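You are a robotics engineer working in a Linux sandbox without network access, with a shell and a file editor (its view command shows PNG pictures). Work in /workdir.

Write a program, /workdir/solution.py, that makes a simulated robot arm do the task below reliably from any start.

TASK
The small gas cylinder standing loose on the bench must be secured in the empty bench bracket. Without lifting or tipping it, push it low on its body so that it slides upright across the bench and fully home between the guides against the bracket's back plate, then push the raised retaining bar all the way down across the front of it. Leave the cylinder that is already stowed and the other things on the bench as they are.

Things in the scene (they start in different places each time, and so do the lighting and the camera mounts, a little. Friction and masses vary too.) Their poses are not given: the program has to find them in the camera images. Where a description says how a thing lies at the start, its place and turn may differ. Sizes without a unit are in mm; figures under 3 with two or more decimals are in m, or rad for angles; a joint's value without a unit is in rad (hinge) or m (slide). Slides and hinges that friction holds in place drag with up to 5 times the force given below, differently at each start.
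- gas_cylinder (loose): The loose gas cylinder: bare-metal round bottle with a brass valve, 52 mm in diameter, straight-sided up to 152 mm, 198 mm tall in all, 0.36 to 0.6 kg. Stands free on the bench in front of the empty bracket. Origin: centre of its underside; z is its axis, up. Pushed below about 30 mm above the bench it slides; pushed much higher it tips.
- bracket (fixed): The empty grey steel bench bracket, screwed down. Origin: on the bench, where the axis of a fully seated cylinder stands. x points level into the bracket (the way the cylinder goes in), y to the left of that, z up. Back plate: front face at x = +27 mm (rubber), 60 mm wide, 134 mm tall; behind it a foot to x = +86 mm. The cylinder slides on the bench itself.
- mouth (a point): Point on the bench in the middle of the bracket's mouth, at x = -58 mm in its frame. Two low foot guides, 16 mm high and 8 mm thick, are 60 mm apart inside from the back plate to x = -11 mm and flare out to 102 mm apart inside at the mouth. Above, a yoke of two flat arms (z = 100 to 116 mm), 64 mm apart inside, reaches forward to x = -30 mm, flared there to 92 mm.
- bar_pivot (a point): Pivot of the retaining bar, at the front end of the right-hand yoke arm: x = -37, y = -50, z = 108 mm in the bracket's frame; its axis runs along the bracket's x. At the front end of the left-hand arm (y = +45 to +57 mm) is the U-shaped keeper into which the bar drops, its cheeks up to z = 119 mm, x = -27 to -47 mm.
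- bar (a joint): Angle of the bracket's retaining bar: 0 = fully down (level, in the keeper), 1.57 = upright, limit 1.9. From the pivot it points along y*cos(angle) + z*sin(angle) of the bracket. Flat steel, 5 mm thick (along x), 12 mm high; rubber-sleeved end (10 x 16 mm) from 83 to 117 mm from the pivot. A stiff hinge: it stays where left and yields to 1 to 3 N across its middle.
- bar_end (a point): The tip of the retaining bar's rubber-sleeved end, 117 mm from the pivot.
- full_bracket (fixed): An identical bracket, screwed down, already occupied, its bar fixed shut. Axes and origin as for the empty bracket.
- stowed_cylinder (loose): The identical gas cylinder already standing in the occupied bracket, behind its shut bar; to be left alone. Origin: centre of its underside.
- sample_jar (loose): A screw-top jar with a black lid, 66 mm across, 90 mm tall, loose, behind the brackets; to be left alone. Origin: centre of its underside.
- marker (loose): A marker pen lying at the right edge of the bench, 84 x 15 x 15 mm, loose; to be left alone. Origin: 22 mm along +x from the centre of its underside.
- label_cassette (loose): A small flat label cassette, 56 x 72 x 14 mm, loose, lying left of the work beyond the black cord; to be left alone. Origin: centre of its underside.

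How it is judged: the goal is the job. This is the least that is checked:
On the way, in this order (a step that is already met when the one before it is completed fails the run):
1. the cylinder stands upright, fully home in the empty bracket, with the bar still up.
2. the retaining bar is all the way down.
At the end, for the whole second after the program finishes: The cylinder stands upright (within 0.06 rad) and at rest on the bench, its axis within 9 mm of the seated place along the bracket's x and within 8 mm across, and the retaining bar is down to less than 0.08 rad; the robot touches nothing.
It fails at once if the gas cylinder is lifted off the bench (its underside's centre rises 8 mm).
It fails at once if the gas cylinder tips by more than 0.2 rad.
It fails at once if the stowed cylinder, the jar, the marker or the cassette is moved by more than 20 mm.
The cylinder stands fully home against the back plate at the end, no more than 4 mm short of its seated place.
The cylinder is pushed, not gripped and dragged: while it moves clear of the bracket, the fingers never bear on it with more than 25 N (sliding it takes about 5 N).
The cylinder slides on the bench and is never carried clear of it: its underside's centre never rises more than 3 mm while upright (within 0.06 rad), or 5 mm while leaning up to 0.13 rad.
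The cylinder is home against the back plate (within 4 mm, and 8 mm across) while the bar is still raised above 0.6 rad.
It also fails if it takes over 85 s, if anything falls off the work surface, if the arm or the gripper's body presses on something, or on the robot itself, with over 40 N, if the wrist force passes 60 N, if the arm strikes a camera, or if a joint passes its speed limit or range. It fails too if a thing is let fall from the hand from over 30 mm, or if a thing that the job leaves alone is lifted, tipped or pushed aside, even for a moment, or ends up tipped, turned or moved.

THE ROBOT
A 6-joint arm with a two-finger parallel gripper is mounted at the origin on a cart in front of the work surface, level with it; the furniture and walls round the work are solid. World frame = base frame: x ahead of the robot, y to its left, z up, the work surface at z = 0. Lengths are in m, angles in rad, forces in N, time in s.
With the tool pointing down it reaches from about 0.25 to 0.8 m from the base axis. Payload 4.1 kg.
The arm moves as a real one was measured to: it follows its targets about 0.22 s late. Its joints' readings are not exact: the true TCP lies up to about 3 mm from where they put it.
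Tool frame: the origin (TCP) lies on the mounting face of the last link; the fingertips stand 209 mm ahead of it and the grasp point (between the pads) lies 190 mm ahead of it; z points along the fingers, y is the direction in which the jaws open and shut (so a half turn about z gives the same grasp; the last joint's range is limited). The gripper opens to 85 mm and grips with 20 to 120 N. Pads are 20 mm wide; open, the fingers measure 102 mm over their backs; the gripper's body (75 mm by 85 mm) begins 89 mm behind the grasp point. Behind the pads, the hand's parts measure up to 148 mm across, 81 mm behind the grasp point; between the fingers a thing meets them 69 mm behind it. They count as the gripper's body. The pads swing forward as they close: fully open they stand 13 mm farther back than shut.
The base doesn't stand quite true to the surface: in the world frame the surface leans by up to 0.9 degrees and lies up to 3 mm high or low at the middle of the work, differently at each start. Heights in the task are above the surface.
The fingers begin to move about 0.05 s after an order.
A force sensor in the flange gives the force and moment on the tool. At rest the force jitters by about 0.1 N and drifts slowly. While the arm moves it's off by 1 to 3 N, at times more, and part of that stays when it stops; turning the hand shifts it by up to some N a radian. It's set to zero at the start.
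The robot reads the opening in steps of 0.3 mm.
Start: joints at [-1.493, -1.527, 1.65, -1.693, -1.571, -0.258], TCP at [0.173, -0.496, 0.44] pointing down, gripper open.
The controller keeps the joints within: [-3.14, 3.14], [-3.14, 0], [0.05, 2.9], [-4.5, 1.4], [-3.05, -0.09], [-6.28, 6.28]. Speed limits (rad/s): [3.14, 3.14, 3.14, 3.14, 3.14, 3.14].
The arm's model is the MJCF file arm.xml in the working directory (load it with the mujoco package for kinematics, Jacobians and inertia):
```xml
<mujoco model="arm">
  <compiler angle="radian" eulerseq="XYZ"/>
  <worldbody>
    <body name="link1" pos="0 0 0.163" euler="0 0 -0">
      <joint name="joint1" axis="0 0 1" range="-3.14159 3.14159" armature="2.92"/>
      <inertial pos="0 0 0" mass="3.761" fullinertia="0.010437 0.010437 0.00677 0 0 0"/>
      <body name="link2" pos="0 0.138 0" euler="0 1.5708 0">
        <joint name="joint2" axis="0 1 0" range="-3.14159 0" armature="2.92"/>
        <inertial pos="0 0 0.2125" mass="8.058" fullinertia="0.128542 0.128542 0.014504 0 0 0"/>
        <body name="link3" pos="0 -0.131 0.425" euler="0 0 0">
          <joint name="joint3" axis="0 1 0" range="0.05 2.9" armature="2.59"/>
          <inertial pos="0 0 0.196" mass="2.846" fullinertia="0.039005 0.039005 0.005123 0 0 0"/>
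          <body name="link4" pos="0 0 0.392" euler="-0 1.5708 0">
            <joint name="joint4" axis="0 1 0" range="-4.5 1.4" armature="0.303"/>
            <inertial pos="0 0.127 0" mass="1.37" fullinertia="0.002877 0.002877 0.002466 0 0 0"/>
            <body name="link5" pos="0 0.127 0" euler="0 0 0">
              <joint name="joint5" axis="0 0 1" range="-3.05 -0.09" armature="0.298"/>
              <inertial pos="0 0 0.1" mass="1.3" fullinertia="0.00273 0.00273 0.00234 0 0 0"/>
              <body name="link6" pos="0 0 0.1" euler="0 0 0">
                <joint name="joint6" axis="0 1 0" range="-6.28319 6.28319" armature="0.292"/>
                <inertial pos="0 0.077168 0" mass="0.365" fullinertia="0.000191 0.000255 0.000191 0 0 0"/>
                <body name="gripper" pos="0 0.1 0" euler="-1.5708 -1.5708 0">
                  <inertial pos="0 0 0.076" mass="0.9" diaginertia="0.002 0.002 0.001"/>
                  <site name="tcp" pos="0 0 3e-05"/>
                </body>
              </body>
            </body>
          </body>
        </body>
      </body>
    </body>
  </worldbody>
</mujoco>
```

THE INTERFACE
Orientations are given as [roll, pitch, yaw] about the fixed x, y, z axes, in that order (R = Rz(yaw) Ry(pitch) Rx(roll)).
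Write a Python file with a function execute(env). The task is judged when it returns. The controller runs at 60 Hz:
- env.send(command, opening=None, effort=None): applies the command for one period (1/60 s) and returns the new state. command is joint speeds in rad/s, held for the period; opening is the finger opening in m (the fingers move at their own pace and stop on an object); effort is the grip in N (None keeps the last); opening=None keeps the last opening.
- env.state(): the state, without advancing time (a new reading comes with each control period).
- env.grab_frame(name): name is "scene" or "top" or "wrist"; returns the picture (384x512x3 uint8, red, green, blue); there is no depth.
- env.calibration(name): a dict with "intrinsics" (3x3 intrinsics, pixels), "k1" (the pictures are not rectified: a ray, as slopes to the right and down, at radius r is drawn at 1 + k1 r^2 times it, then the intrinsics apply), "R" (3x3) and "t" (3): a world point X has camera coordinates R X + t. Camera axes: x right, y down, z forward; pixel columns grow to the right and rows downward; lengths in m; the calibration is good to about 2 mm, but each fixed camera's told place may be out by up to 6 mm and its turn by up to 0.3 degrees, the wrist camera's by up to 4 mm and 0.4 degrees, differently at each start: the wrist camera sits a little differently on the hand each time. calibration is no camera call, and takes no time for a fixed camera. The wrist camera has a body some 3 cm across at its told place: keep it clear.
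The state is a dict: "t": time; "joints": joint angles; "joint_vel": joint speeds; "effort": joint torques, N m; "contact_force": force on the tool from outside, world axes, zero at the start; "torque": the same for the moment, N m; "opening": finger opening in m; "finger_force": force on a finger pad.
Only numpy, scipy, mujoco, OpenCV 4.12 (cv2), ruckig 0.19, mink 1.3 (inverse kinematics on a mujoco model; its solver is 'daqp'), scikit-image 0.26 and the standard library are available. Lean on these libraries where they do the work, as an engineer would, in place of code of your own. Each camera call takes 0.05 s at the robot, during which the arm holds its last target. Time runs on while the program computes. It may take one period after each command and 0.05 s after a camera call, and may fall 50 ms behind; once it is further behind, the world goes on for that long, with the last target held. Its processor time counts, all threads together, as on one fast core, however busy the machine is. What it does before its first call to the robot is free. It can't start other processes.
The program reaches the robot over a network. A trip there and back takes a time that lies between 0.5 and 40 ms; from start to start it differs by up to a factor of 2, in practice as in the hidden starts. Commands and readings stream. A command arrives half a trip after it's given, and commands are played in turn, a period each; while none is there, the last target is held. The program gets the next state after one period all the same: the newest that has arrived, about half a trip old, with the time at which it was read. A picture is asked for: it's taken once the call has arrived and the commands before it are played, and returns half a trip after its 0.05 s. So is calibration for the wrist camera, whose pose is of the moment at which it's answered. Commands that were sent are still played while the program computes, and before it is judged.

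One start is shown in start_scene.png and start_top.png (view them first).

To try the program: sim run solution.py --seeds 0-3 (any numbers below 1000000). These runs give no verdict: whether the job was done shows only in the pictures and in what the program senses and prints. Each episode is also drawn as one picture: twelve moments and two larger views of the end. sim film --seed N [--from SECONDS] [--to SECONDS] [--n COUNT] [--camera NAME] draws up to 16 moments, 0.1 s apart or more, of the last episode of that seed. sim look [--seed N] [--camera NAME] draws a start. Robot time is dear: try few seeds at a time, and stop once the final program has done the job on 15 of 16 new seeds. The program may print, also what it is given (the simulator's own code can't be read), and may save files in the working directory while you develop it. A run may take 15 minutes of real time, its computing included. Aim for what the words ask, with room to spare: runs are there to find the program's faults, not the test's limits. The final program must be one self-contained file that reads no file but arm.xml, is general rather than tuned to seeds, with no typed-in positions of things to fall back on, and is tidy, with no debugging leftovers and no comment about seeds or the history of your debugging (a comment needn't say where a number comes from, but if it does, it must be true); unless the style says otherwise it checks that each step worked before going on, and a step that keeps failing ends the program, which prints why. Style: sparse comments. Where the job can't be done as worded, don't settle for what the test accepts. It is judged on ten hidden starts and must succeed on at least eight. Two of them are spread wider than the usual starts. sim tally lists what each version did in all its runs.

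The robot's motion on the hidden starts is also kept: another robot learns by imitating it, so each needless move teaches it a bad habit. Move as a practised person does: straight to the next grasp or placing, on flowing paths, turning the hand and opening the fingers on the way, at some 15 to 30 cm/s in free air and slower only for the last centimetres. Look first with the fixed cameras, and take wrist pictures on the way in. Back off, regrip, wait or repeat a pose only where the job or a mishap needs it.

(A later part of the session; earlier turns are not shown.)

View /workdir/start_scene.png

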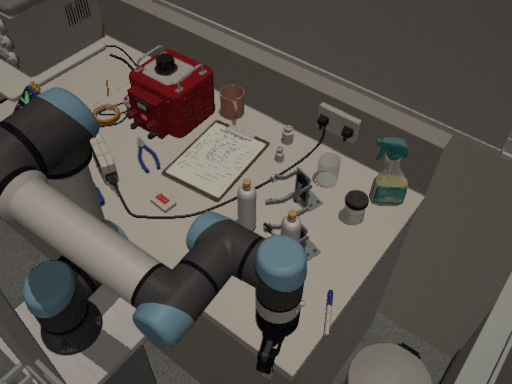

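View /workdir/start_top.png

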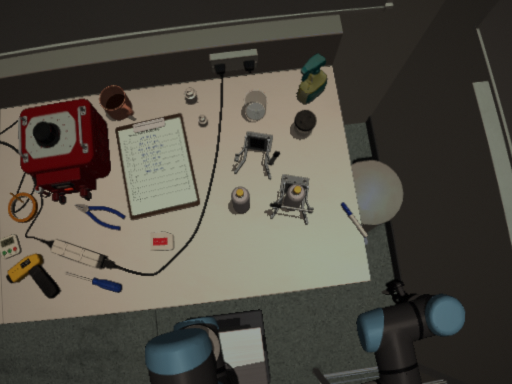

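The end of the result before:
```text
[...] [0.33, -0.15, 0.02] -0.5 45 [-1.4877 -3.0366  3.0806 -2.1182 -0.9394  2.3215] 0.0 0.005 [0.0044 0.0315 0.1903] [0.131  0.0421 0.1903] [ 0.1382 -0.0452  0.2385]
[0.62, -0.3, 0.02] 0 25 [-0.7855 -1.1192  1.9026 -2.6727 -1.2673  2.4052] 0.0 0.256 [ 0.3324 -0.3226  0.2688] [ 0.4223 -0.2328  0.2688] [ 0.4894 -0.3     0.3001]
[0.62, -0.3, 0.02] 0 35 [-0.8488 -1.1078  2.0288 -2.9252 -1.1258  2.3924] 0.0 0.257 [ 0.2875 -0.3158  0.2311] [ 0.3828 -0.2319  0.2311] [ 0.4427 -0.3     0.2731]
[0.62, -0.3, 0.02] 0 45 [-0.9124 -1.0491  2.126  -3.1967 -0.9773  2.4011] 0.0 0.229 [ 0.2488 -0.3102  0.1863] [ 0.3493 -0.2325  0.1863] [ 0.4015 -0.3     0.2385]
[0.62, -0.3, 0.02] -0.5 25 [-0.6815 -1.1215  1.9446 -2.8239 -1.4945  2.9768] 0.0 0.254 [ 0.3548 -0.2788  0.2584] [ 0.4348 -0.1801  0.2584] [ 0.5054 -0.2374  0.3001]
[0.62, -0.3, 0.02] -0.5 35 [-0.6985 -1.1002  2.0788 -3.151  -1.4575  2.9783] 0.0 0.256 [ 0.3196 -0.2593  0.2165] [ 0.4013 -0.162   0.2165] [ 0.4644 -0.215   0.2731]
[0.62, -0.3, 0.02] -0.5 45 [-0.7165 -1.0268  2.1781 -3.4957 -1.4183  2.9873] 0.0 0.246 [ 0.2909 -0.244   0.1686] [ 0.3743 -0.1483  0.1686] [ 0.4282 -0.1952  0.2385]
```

```bash
cd /workdir; cat > explore.py <<'E'
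import numpy as np, pickle, mujoco
from scipy.spatial.transform import Rotation as Ro, Slerp
m=mujoco.MjModel.from_xml_path('arm.xml');d=mujoco.MjData(m)
def fk(q):
    d.qpos[:]=q;mujoco.mj_kinematics(m,d);mujoco.mj_comPos(m,d);return d.site_xpos[0].copy(),d.site_xmat[0].reshape(3,3).copy()
def ik(P,Rd,q):
    for i in range(3):
        p,R=fk(q);J=np.zeros((6,6));mujoco.mj_jacSite(m,d,J[:3],J[3:],0)
        e=np.r_[P-p,Ro.from_matrix(Rd@R.T).as_rotvec()];q=q+np.linalg.solve(J.T@J+1e-6*np.eye(6),J.T@e)
    return q
def rot(yaw,th): return Ro.from_euler('ZYX',[yaw,-np.radians(th),np.pi]).as_matrix()
def execute(env):
    log=[];pics=[]
    q=env.state()['joints'].copy()
    def snap():
        t0=env.state()['t'];im=env.grab_frame('wrist');s=env.state();c=env.calibration('wrist');pics.append((im,c,s,t0,env.state()['t']))
    def go(tip,R1,T,op,n=0,mid=None):
        nonlocal q
        p0,R0=fk(q);t0=p0+.209*R0[:,2];sl=Slerp([0,1],Ro.from_matrix([R0,R1]));N=int(T*60)
        for i in range(1,N+1):
            u=i/N;u=u**3*(10-15*u+6*u*u);R=sl(u).as_matrix()
            qn=ik(t0+(np.array(tip)-t0)*u-.209*R[:,2],R,q);s=env.send((qn-q)*60,op);q=qn;log.append((s,q))
            if mid and i==int(N*mid): snap()
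        for i in range(35): log.append((env.send(np.zeros(6)),q))
        snap()
    go([.39,-.26,.2],rot(-.3,30),2,.026,mid=.7)
    go([.385,-.258,.10],rot(-.3,30),1,.026)
    go([.40,-.262,.03],rot(-.3,30),1,.026)
    go([.38,-.26,.24],rot(-.3,30),1.2,.026)
    go([.52,-.30,.25],rot(-.3,10),1.2,.0)
    go([.56,-.40,.25],rot(1.2,25),1.6,.085)
    pickle.dump((log,pics),open('data/explore.pkl','wb'))
E
sim run explore.py --seeds 3; python - <<'E'
import pickle,cv2,numpy as np
log,pics=pickle.load(open('/workdir/data/explore.pkl','rb'))
for p in pics: print(p[3],p[2]['t'],p[4])
I=[cv2.resize(p[0][...,::-1],None,fx=2,fy=2,interpolation=cv2.INTER_CUBIC) for p in pics]
cv2.imwrite('/workdir/pics/a.png',np.vstack([np.hstack(I[0:2]),np.hstack(I[2:4])]))
cv2.imwrite('/workdir/pics/b.png',np.vstack([np.hstack(I[3:5]),np.hstack(I[5:7])]))
E
```

View /workdir/pics/a.png

View /workdir/pics/b.png

```text
seed 3: ran (13.48 s)
  peaks (forces smoothed over 0.04 s; joint_speed as a share of its limit): {'wrist_N': 1.19, 'joint_speed': 0.62}
seed 3 drawn, picture: /workdir/pics/film_13_3.png
1 run
1.3917 1.475 1.4917
2.675 2.7583 2.775
4.3583 4.4417 4.4583
6.0417 6.1167 6.1333
7.9167 7.9917 8.0083
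9.7917 9.8667 9.8917
12.075 12.15 12.175
```

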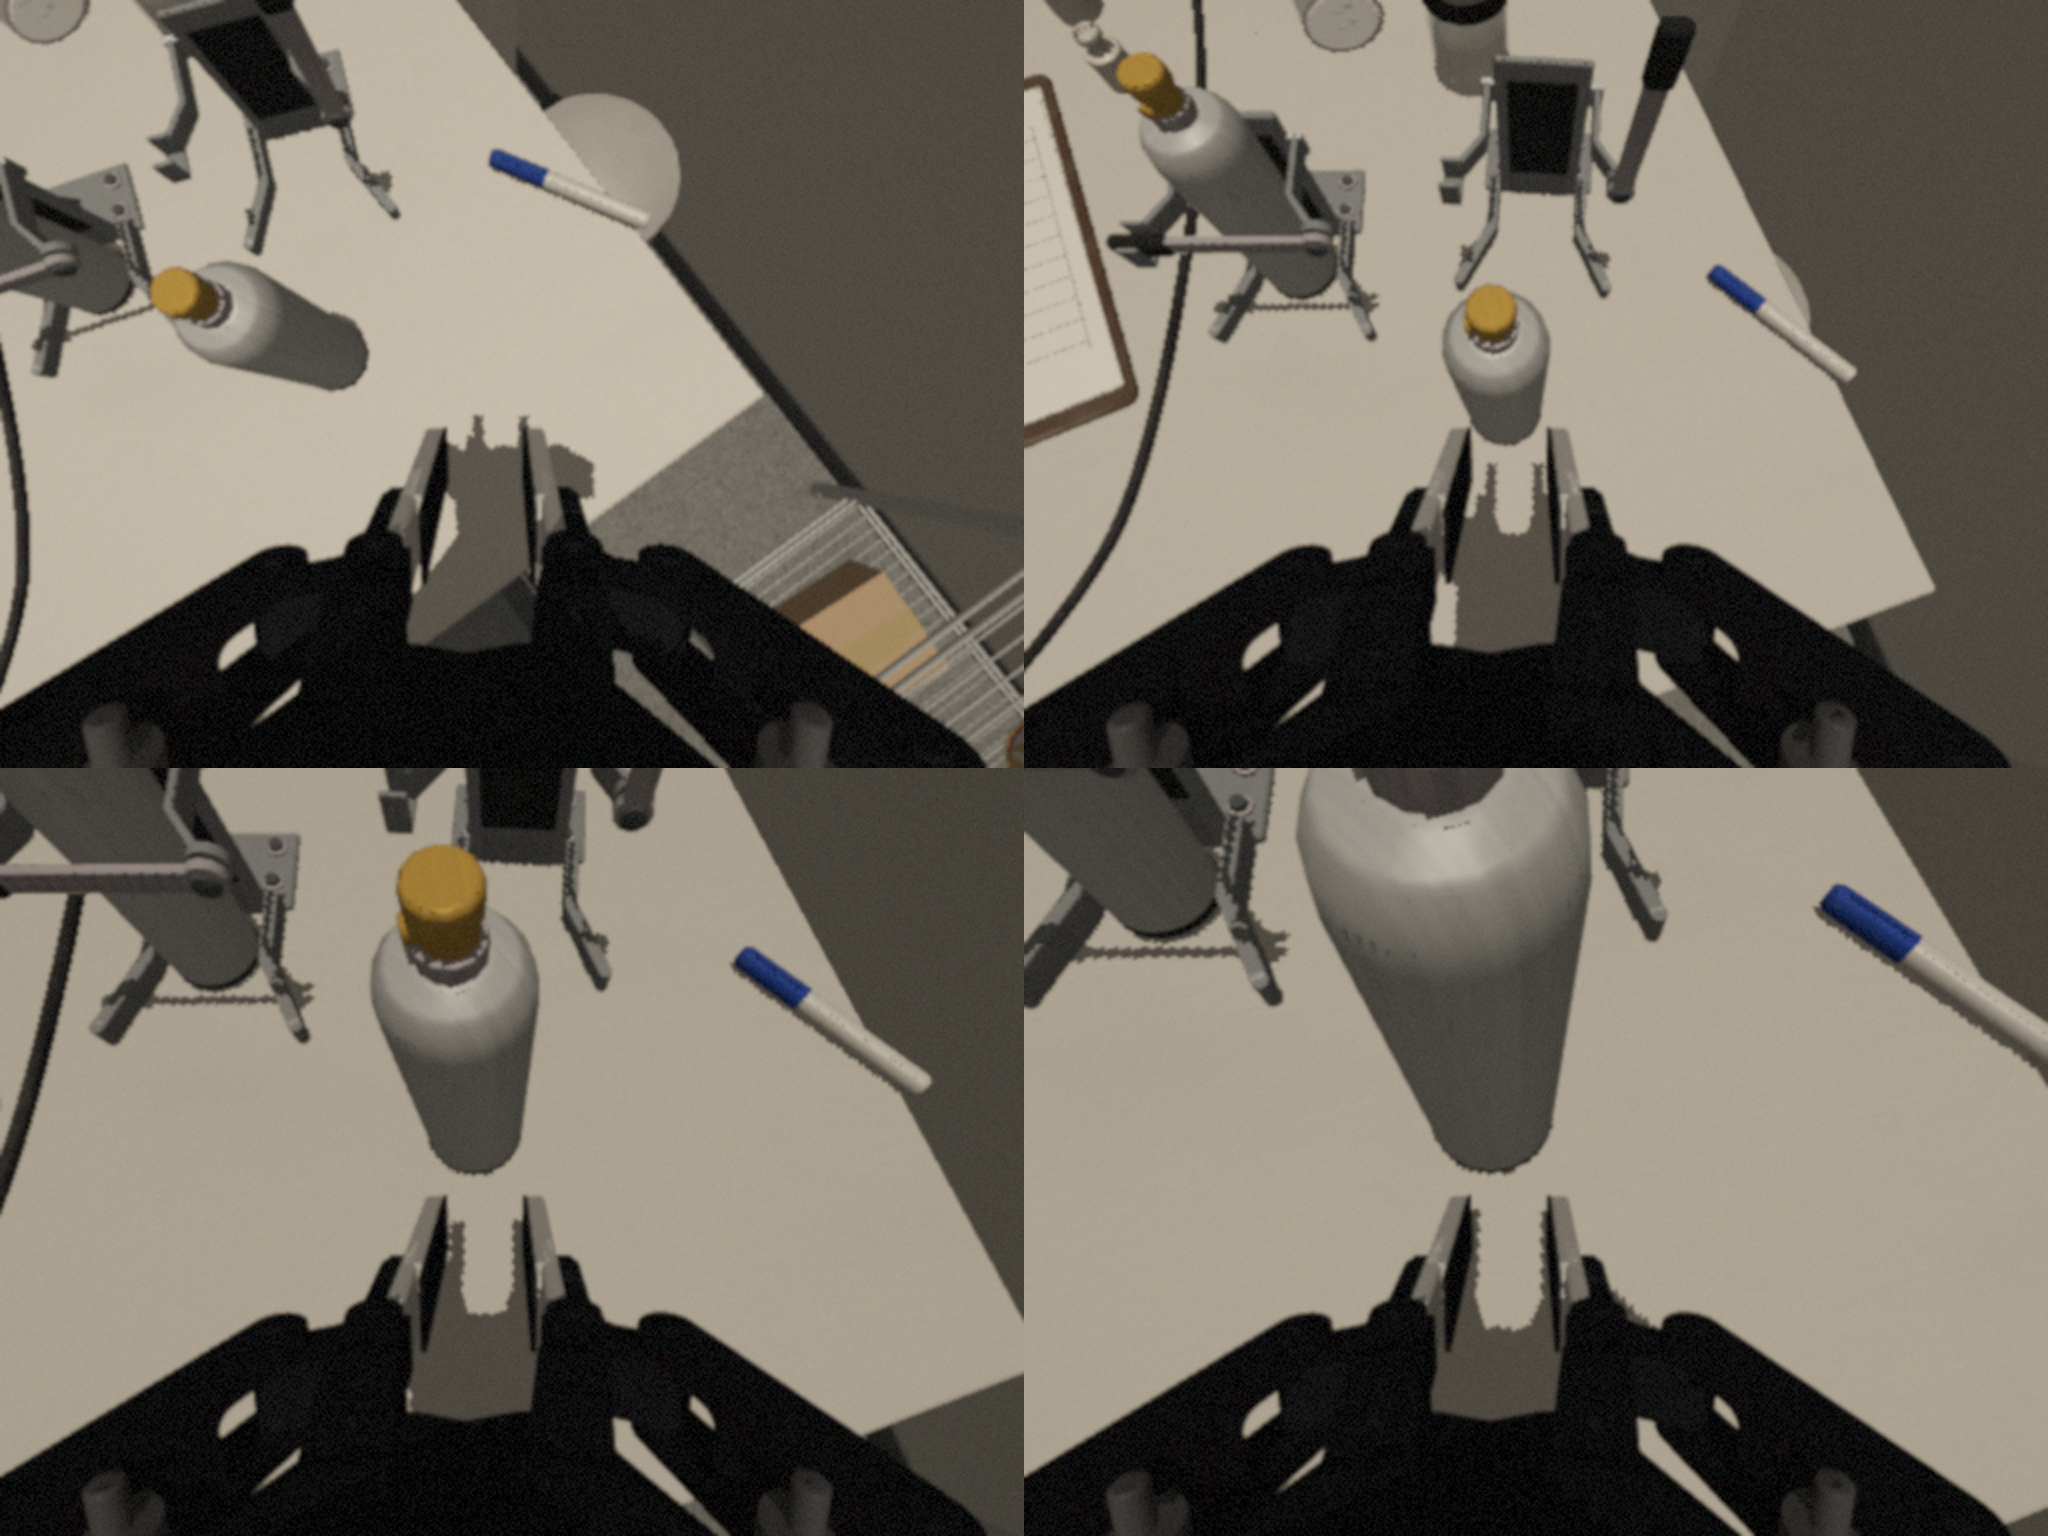

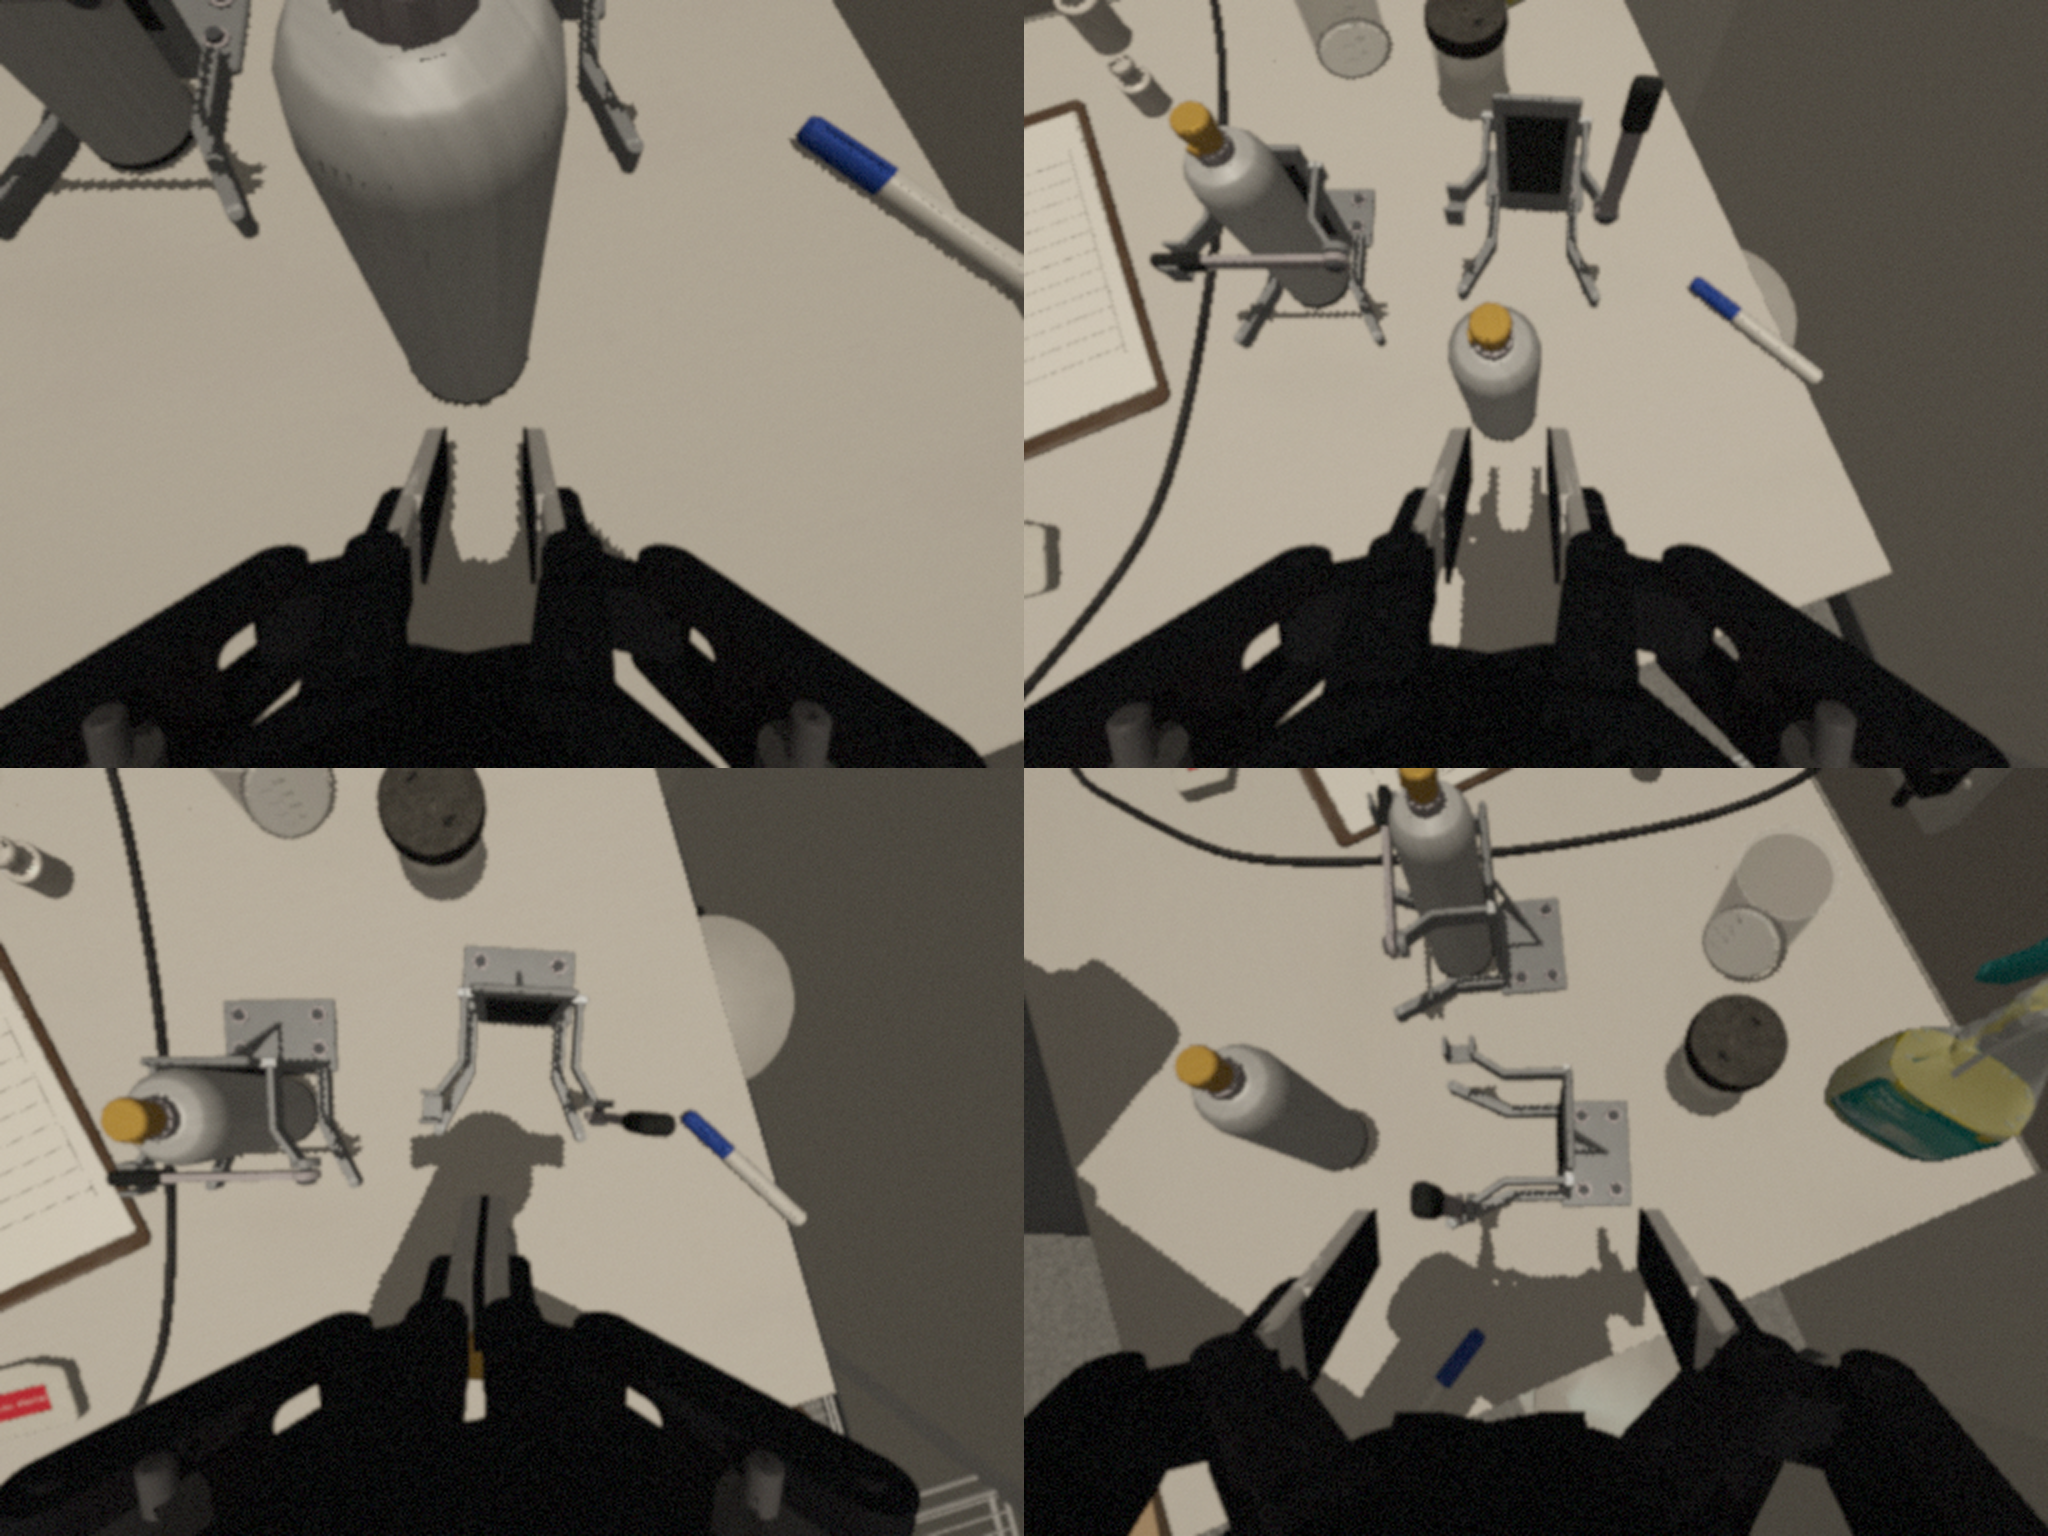

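```bash
cd /workdir; cat > ov.py <<'E'
import pickle,cv2,numpy as np
from explore import fk
from scipy.optimize import least_squares
np.set_printoptions(precision=4,suppress=True,linewidth=150)
log,pics=pickle.load(open('data/explore.pkl','rb'))
t=np.array([s['t'] for s,q in log]);Q=np.array([s['joints'] for s,q in log]);T=np.array([q for s,q in log]);F=np.array([s['contact_force'] for s,q in log])
for i in range(0,260,6): print(round(t[i],3),T[i,[0,2,5]],Q[i,[0,2,5]],F[i].round(1),log[i][0]['opening'])
def proj(c,X):
    p=X@c['R'].T+c['t'];s=p[:,:2]/p[:,2:];s=s*(1+c['k1']*(s*s).sum(1,keepdims=True));return s*c['intrinsics'][0,0]+c['intrinsics'][:2,2]
for im,c,s,_,_ in pics:
    p,R=fk(s['joints']);print(R.T@(-c['R'].T@c['t']-p), s['opening'], proj(c,p+np.array([[.01,-s['opening']/2,.209],[.01,s['opening']/2,.209],[.01,s['opening']/2,.196]])@R.T).ravel())
def ray(i,u,v):
    c=pics[i][1];r=c['R'].T@np.linalg.solve(c['intrinsics'],[u,v,1]);return -c['R'].T@c['t'],r
def tri(obs):
    return least_squares(lambda X:np.concatenate([proj(pics[i][1],X[None])[0]-np.array(uv) for i,uv in obs]),[.55,-.3,0]).x
for k,i in enumerate((1,5,6)):
    im=pics[i][0];x0,y0={1:(170,0),5:(190,70),6:(170,110)}[i]
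    cv2.imwrite(f'pics/z{k}.png',cv2.resize(im[y0:y0+160,x0:x0+180,::-1],None,fx=6,fy=6,interpolation=cv2.INTER_CUBIC))
E
python ov.py
```

```text
0.008 [-1.4931  1.6496 -0.2581] [-1.4931  1.6496 -0.2581] [-0.   0.2 -0.2] 0.08544
0.108 [-1.4926  1.6513 -0.2593] [-1.4931  1.6496 -0.2581] [ 0.1  0.  -0.3] 0.08064
0.208 [-1.4905  1.6595 -0.2653] [-1.493   1.65   -0.2584] [-0.3 -0.1  0.2] 0.0656
0.308 [-1.4855  1.6778 -0.2787] [-1.4923  1.6528 -0.2605] [-0.2  0.1 -0.4] 0.05088
0.408 [-1.4772  1.7077 -0.3008] [-1.4901  1.6613 -0.2667] [-0.2 -0.4 -0.7] 0.035840000000000004
0.508 [-1.4651  1.7491 -0.332 ] [-1.4854  1.6782 -0.2792] [-1.2 -1.7  0.3] 0.025920000000000002
0.608 [-1.4492  1.8    -0.3712] [-1.4778  1.7053 -0.2994] [-1.1 -0.2  0.7] 0.025920000000000002
0.708 [-1.4294  1.858  -0.4168] [-1.4667  1.7429 -0.3278] [-0.3 -0.4 -0.7] 0.025920000000000002
0.808 [-1.4059  1.9199 -0.4667] [-1.4519  1.7899 -0.364 ] [-0.4  0.1 -2.1] 0.025920000000000002
0.908 [-1.3791  1.9825 -0.5182] [-1.4332  1.8441 -0.4066] [-0.1  1.2 -0.9] 0.025920000000000002
1.008 [-1.3494  2.0431 -0.5687] [-1.411   1.9028 -0.4536] [-0.5  0.3 -1. ] 0.025920000000000002
1.108 [-1.3176  2.0995 -0.616 ] [-1.3855  1.9632 -0.503 ] [ 0.8 -0.3 -1.2] 0.025920000000000002
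1.208 [-1.2848  2.1498 -0.6582] [-1.357   2.0228 -0.5522] [-0.5 -0.4 -1.1] 0.025920000000000002
1.308 [-1.2525  2.1929 -0.6941] [-1.3264  2.079  -0.599 ] [-0.  -0.1 -0.2] 0.025920000000000002
1.508 [-1.2225  2.2282 -0.7231] [-1.2639  2.1738 -0.6778] [-1.   0.  -2.1] 0.025920000000000002
1.608 [-1.1967  2.2556 -0.7453] [-1.2429  2.2017 -0.701 ] [-1.7 -0.7  1. ] 0.025920000000000002
1.708 [-1.1763  2.2753 -0.7612] [-1.224   2.2247 -0.72  ] [-0.1 -0.2  0.3] 0.025920000000000002
1.808 [-1.1623  2.2881 -0.7715] [-1.2034  2.2472 -0.7384] [-0.3 -0.7 -1.3] 0.025920000000000002
1.908 [-1.1544  2.295  -0.7771] [-1.1845  2.2663 -0.7539] [-0.7 -0.4 -1.5] 0.025920000000000002
2.008 [-1.1514  2.2976 -0.7791] [-1.17    2.2805 -0.7653] [-1.1  0.8 -1. ] 0.025920000000000002
2.108 [-1.1511  2.2979 -0.7793] [-1.1603  2.2894 -0.7725] [-1.8  0.4 -0.6] 0.025920000000000002
2.208 [-1.1511  2.2979 -0.7793] [-1.1551  2.2942 -0.7763] [-1.3  0.1 -0.9] 0.025920000000000002
2.308 [-1.1511  2.2979 -0.7793] [-1.1528  2.2964 -0.7781] [-1.1  0.  -0.9] 0.025920000000000002
2.408 [-1.1511  2.2979 -0.7793] [-1.1517  2.2973 -0.7788] [-1.4 -0.2 -0.3] 0.025920000000000002
2.508 [-1.1511  2.2979 -0.7793] [-1.1514  2.2976 -0.7791] [-1.2 -0.3 -1. ] 0.025920000000000002
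2.608 [-1.1511  2.2979 -0.7793] [-1.1512  2.2977 -0.7793] [-1.2 -0.1 -0.9] 0.025920000000000002
2.808 [-1.1511  2.298  -0.7793] [-1.1511  2.2979 -0.7794] [-1.2 -0.1 -0.9] 0.025920000000000002
2.908 [-1.1513  2.3022 -0.7796] [-1.1511  2.2979 -0.7794] [-1.5 -0.1 -1. ] 0.025920000000000002
3.008 [-1.1522  2.3172 -0.7804] [-1.1512  2.2989 -0.7794] [-1.3 -0.4 -0.8] 0.025920000000000002
3.108 [-1.1537  2.3442 -0.782 ] [-1.1515  2.3047 -0.7797] [-1.6  0.3 -0.7] 0.025920000000000002
3.208 [-1.1559  2.3798 -0.7842] [-1.1523  2.3185 -0.7805] [-1.1 -0.5  0.1] 0.025920000000000002
3.308 [-1.1583  2.4182 -0.7866] [-1.1536  2.342  -0.782 ] [-0.8 -0.7  0.3] 0.025920000000000002
3.408 [-1.1606  2.4532 -0.7889] [-1.1555  2.373  -0.7839] [-1.2 -0.  -0.2] 0.025920000000000002
3.508 [-1.1624  2.4799 -0.7908] [-1.1577  2.4074 -0.786 ] [-1.3  0.4  0.3] 0.025920000000000002
3.608 [-1.1635  2.4959 -0.7919] [-1.1598  2.4401 -0.7881] [-1.4  0.3 -0.9] 0.025920000000000002
3.708 [-1.164   2.5019 -0.7924] [-1.1616  2.4668 -0.7899] [-0.9  0.5 -0.9] 0.025920000000000002
3.808 [-1.164   2.5024 -0.7924] [-1.1628  2.4849 -0.7912] [-0.4  0.8 -1. ] 0.025920000000000002
3.908 [-1.164   2.5024 -0.7924] [-1.1635  2.4947 -0.7919] [-0.9  0.6 -0.8] 0.025920000000000002
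4.008 [-1.164   2.5024 -0.7924] [-1.1638  2.4992 -0.7921] [-0.7  0.  -0.5] 0.025920000000000002
4.108 [-1.164   2.5024 -0.7924] [-1.164   2.501  -0.7923] [-1.   0.1 -0.3] 0.025920000000000002
4.208 [-1.164   2.5024 -0.7924] [-1.164   2.5019 -0.7924] [-1.   0.2 -0.4] 0.025920000000000002
4.308 [-1.164   2.5024 -0.7924] [-1.164   2.5022 -0.7925] [-1.  -0.  -0.4] 0.025920000000000002
4.508 [-1.164   2.5025 -0.7924] [-1.164   2.5023 -0.7925] [-1.2  0.1 -0.1] 0.025920000000000002
4.608 [-1.1629  2.5048 -0.7913] [-1.164   2.5023 -0.7924] [-1.1  0.1 -0.2] 0.025920000000000002
[0.0761 0.0018 0.0214] 0.025920000000000002 [229.8071 215.9093 266.9663 216.3052 267.98   222.9639]
[0.0768 0.0061 0.021 ] 0.025920000000000002 [224.044  215.1675 261.0775 215.1214 261.7492 221.7875]
[0.0768 0.0061 0.021 ] 0.025920000000000002 [224.0204 215.1329 261.0597 215.0829 261.7301 221.7484]
[0.0768 0.0061 0.021 ] 0.025920000000000002 [224.0361 215.1381 261.0778 215.0904 261.7493 221.7574]
[0.0768 0.0061 0.021 ] 0.025920000000000002 [224.042  215.1261 261.0835 215.0773 261.7547 221.7435]
[0.0768 0.0061 0.021 ] 0.0 [242.4832 215.1221 242.4832 215.1221 241.8983 221.7882]
[0.0768 0.0061 0.021 ] 0.08512 [181.677  215.2112 303.3223 215.0656 306.8526 221.7312]
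```

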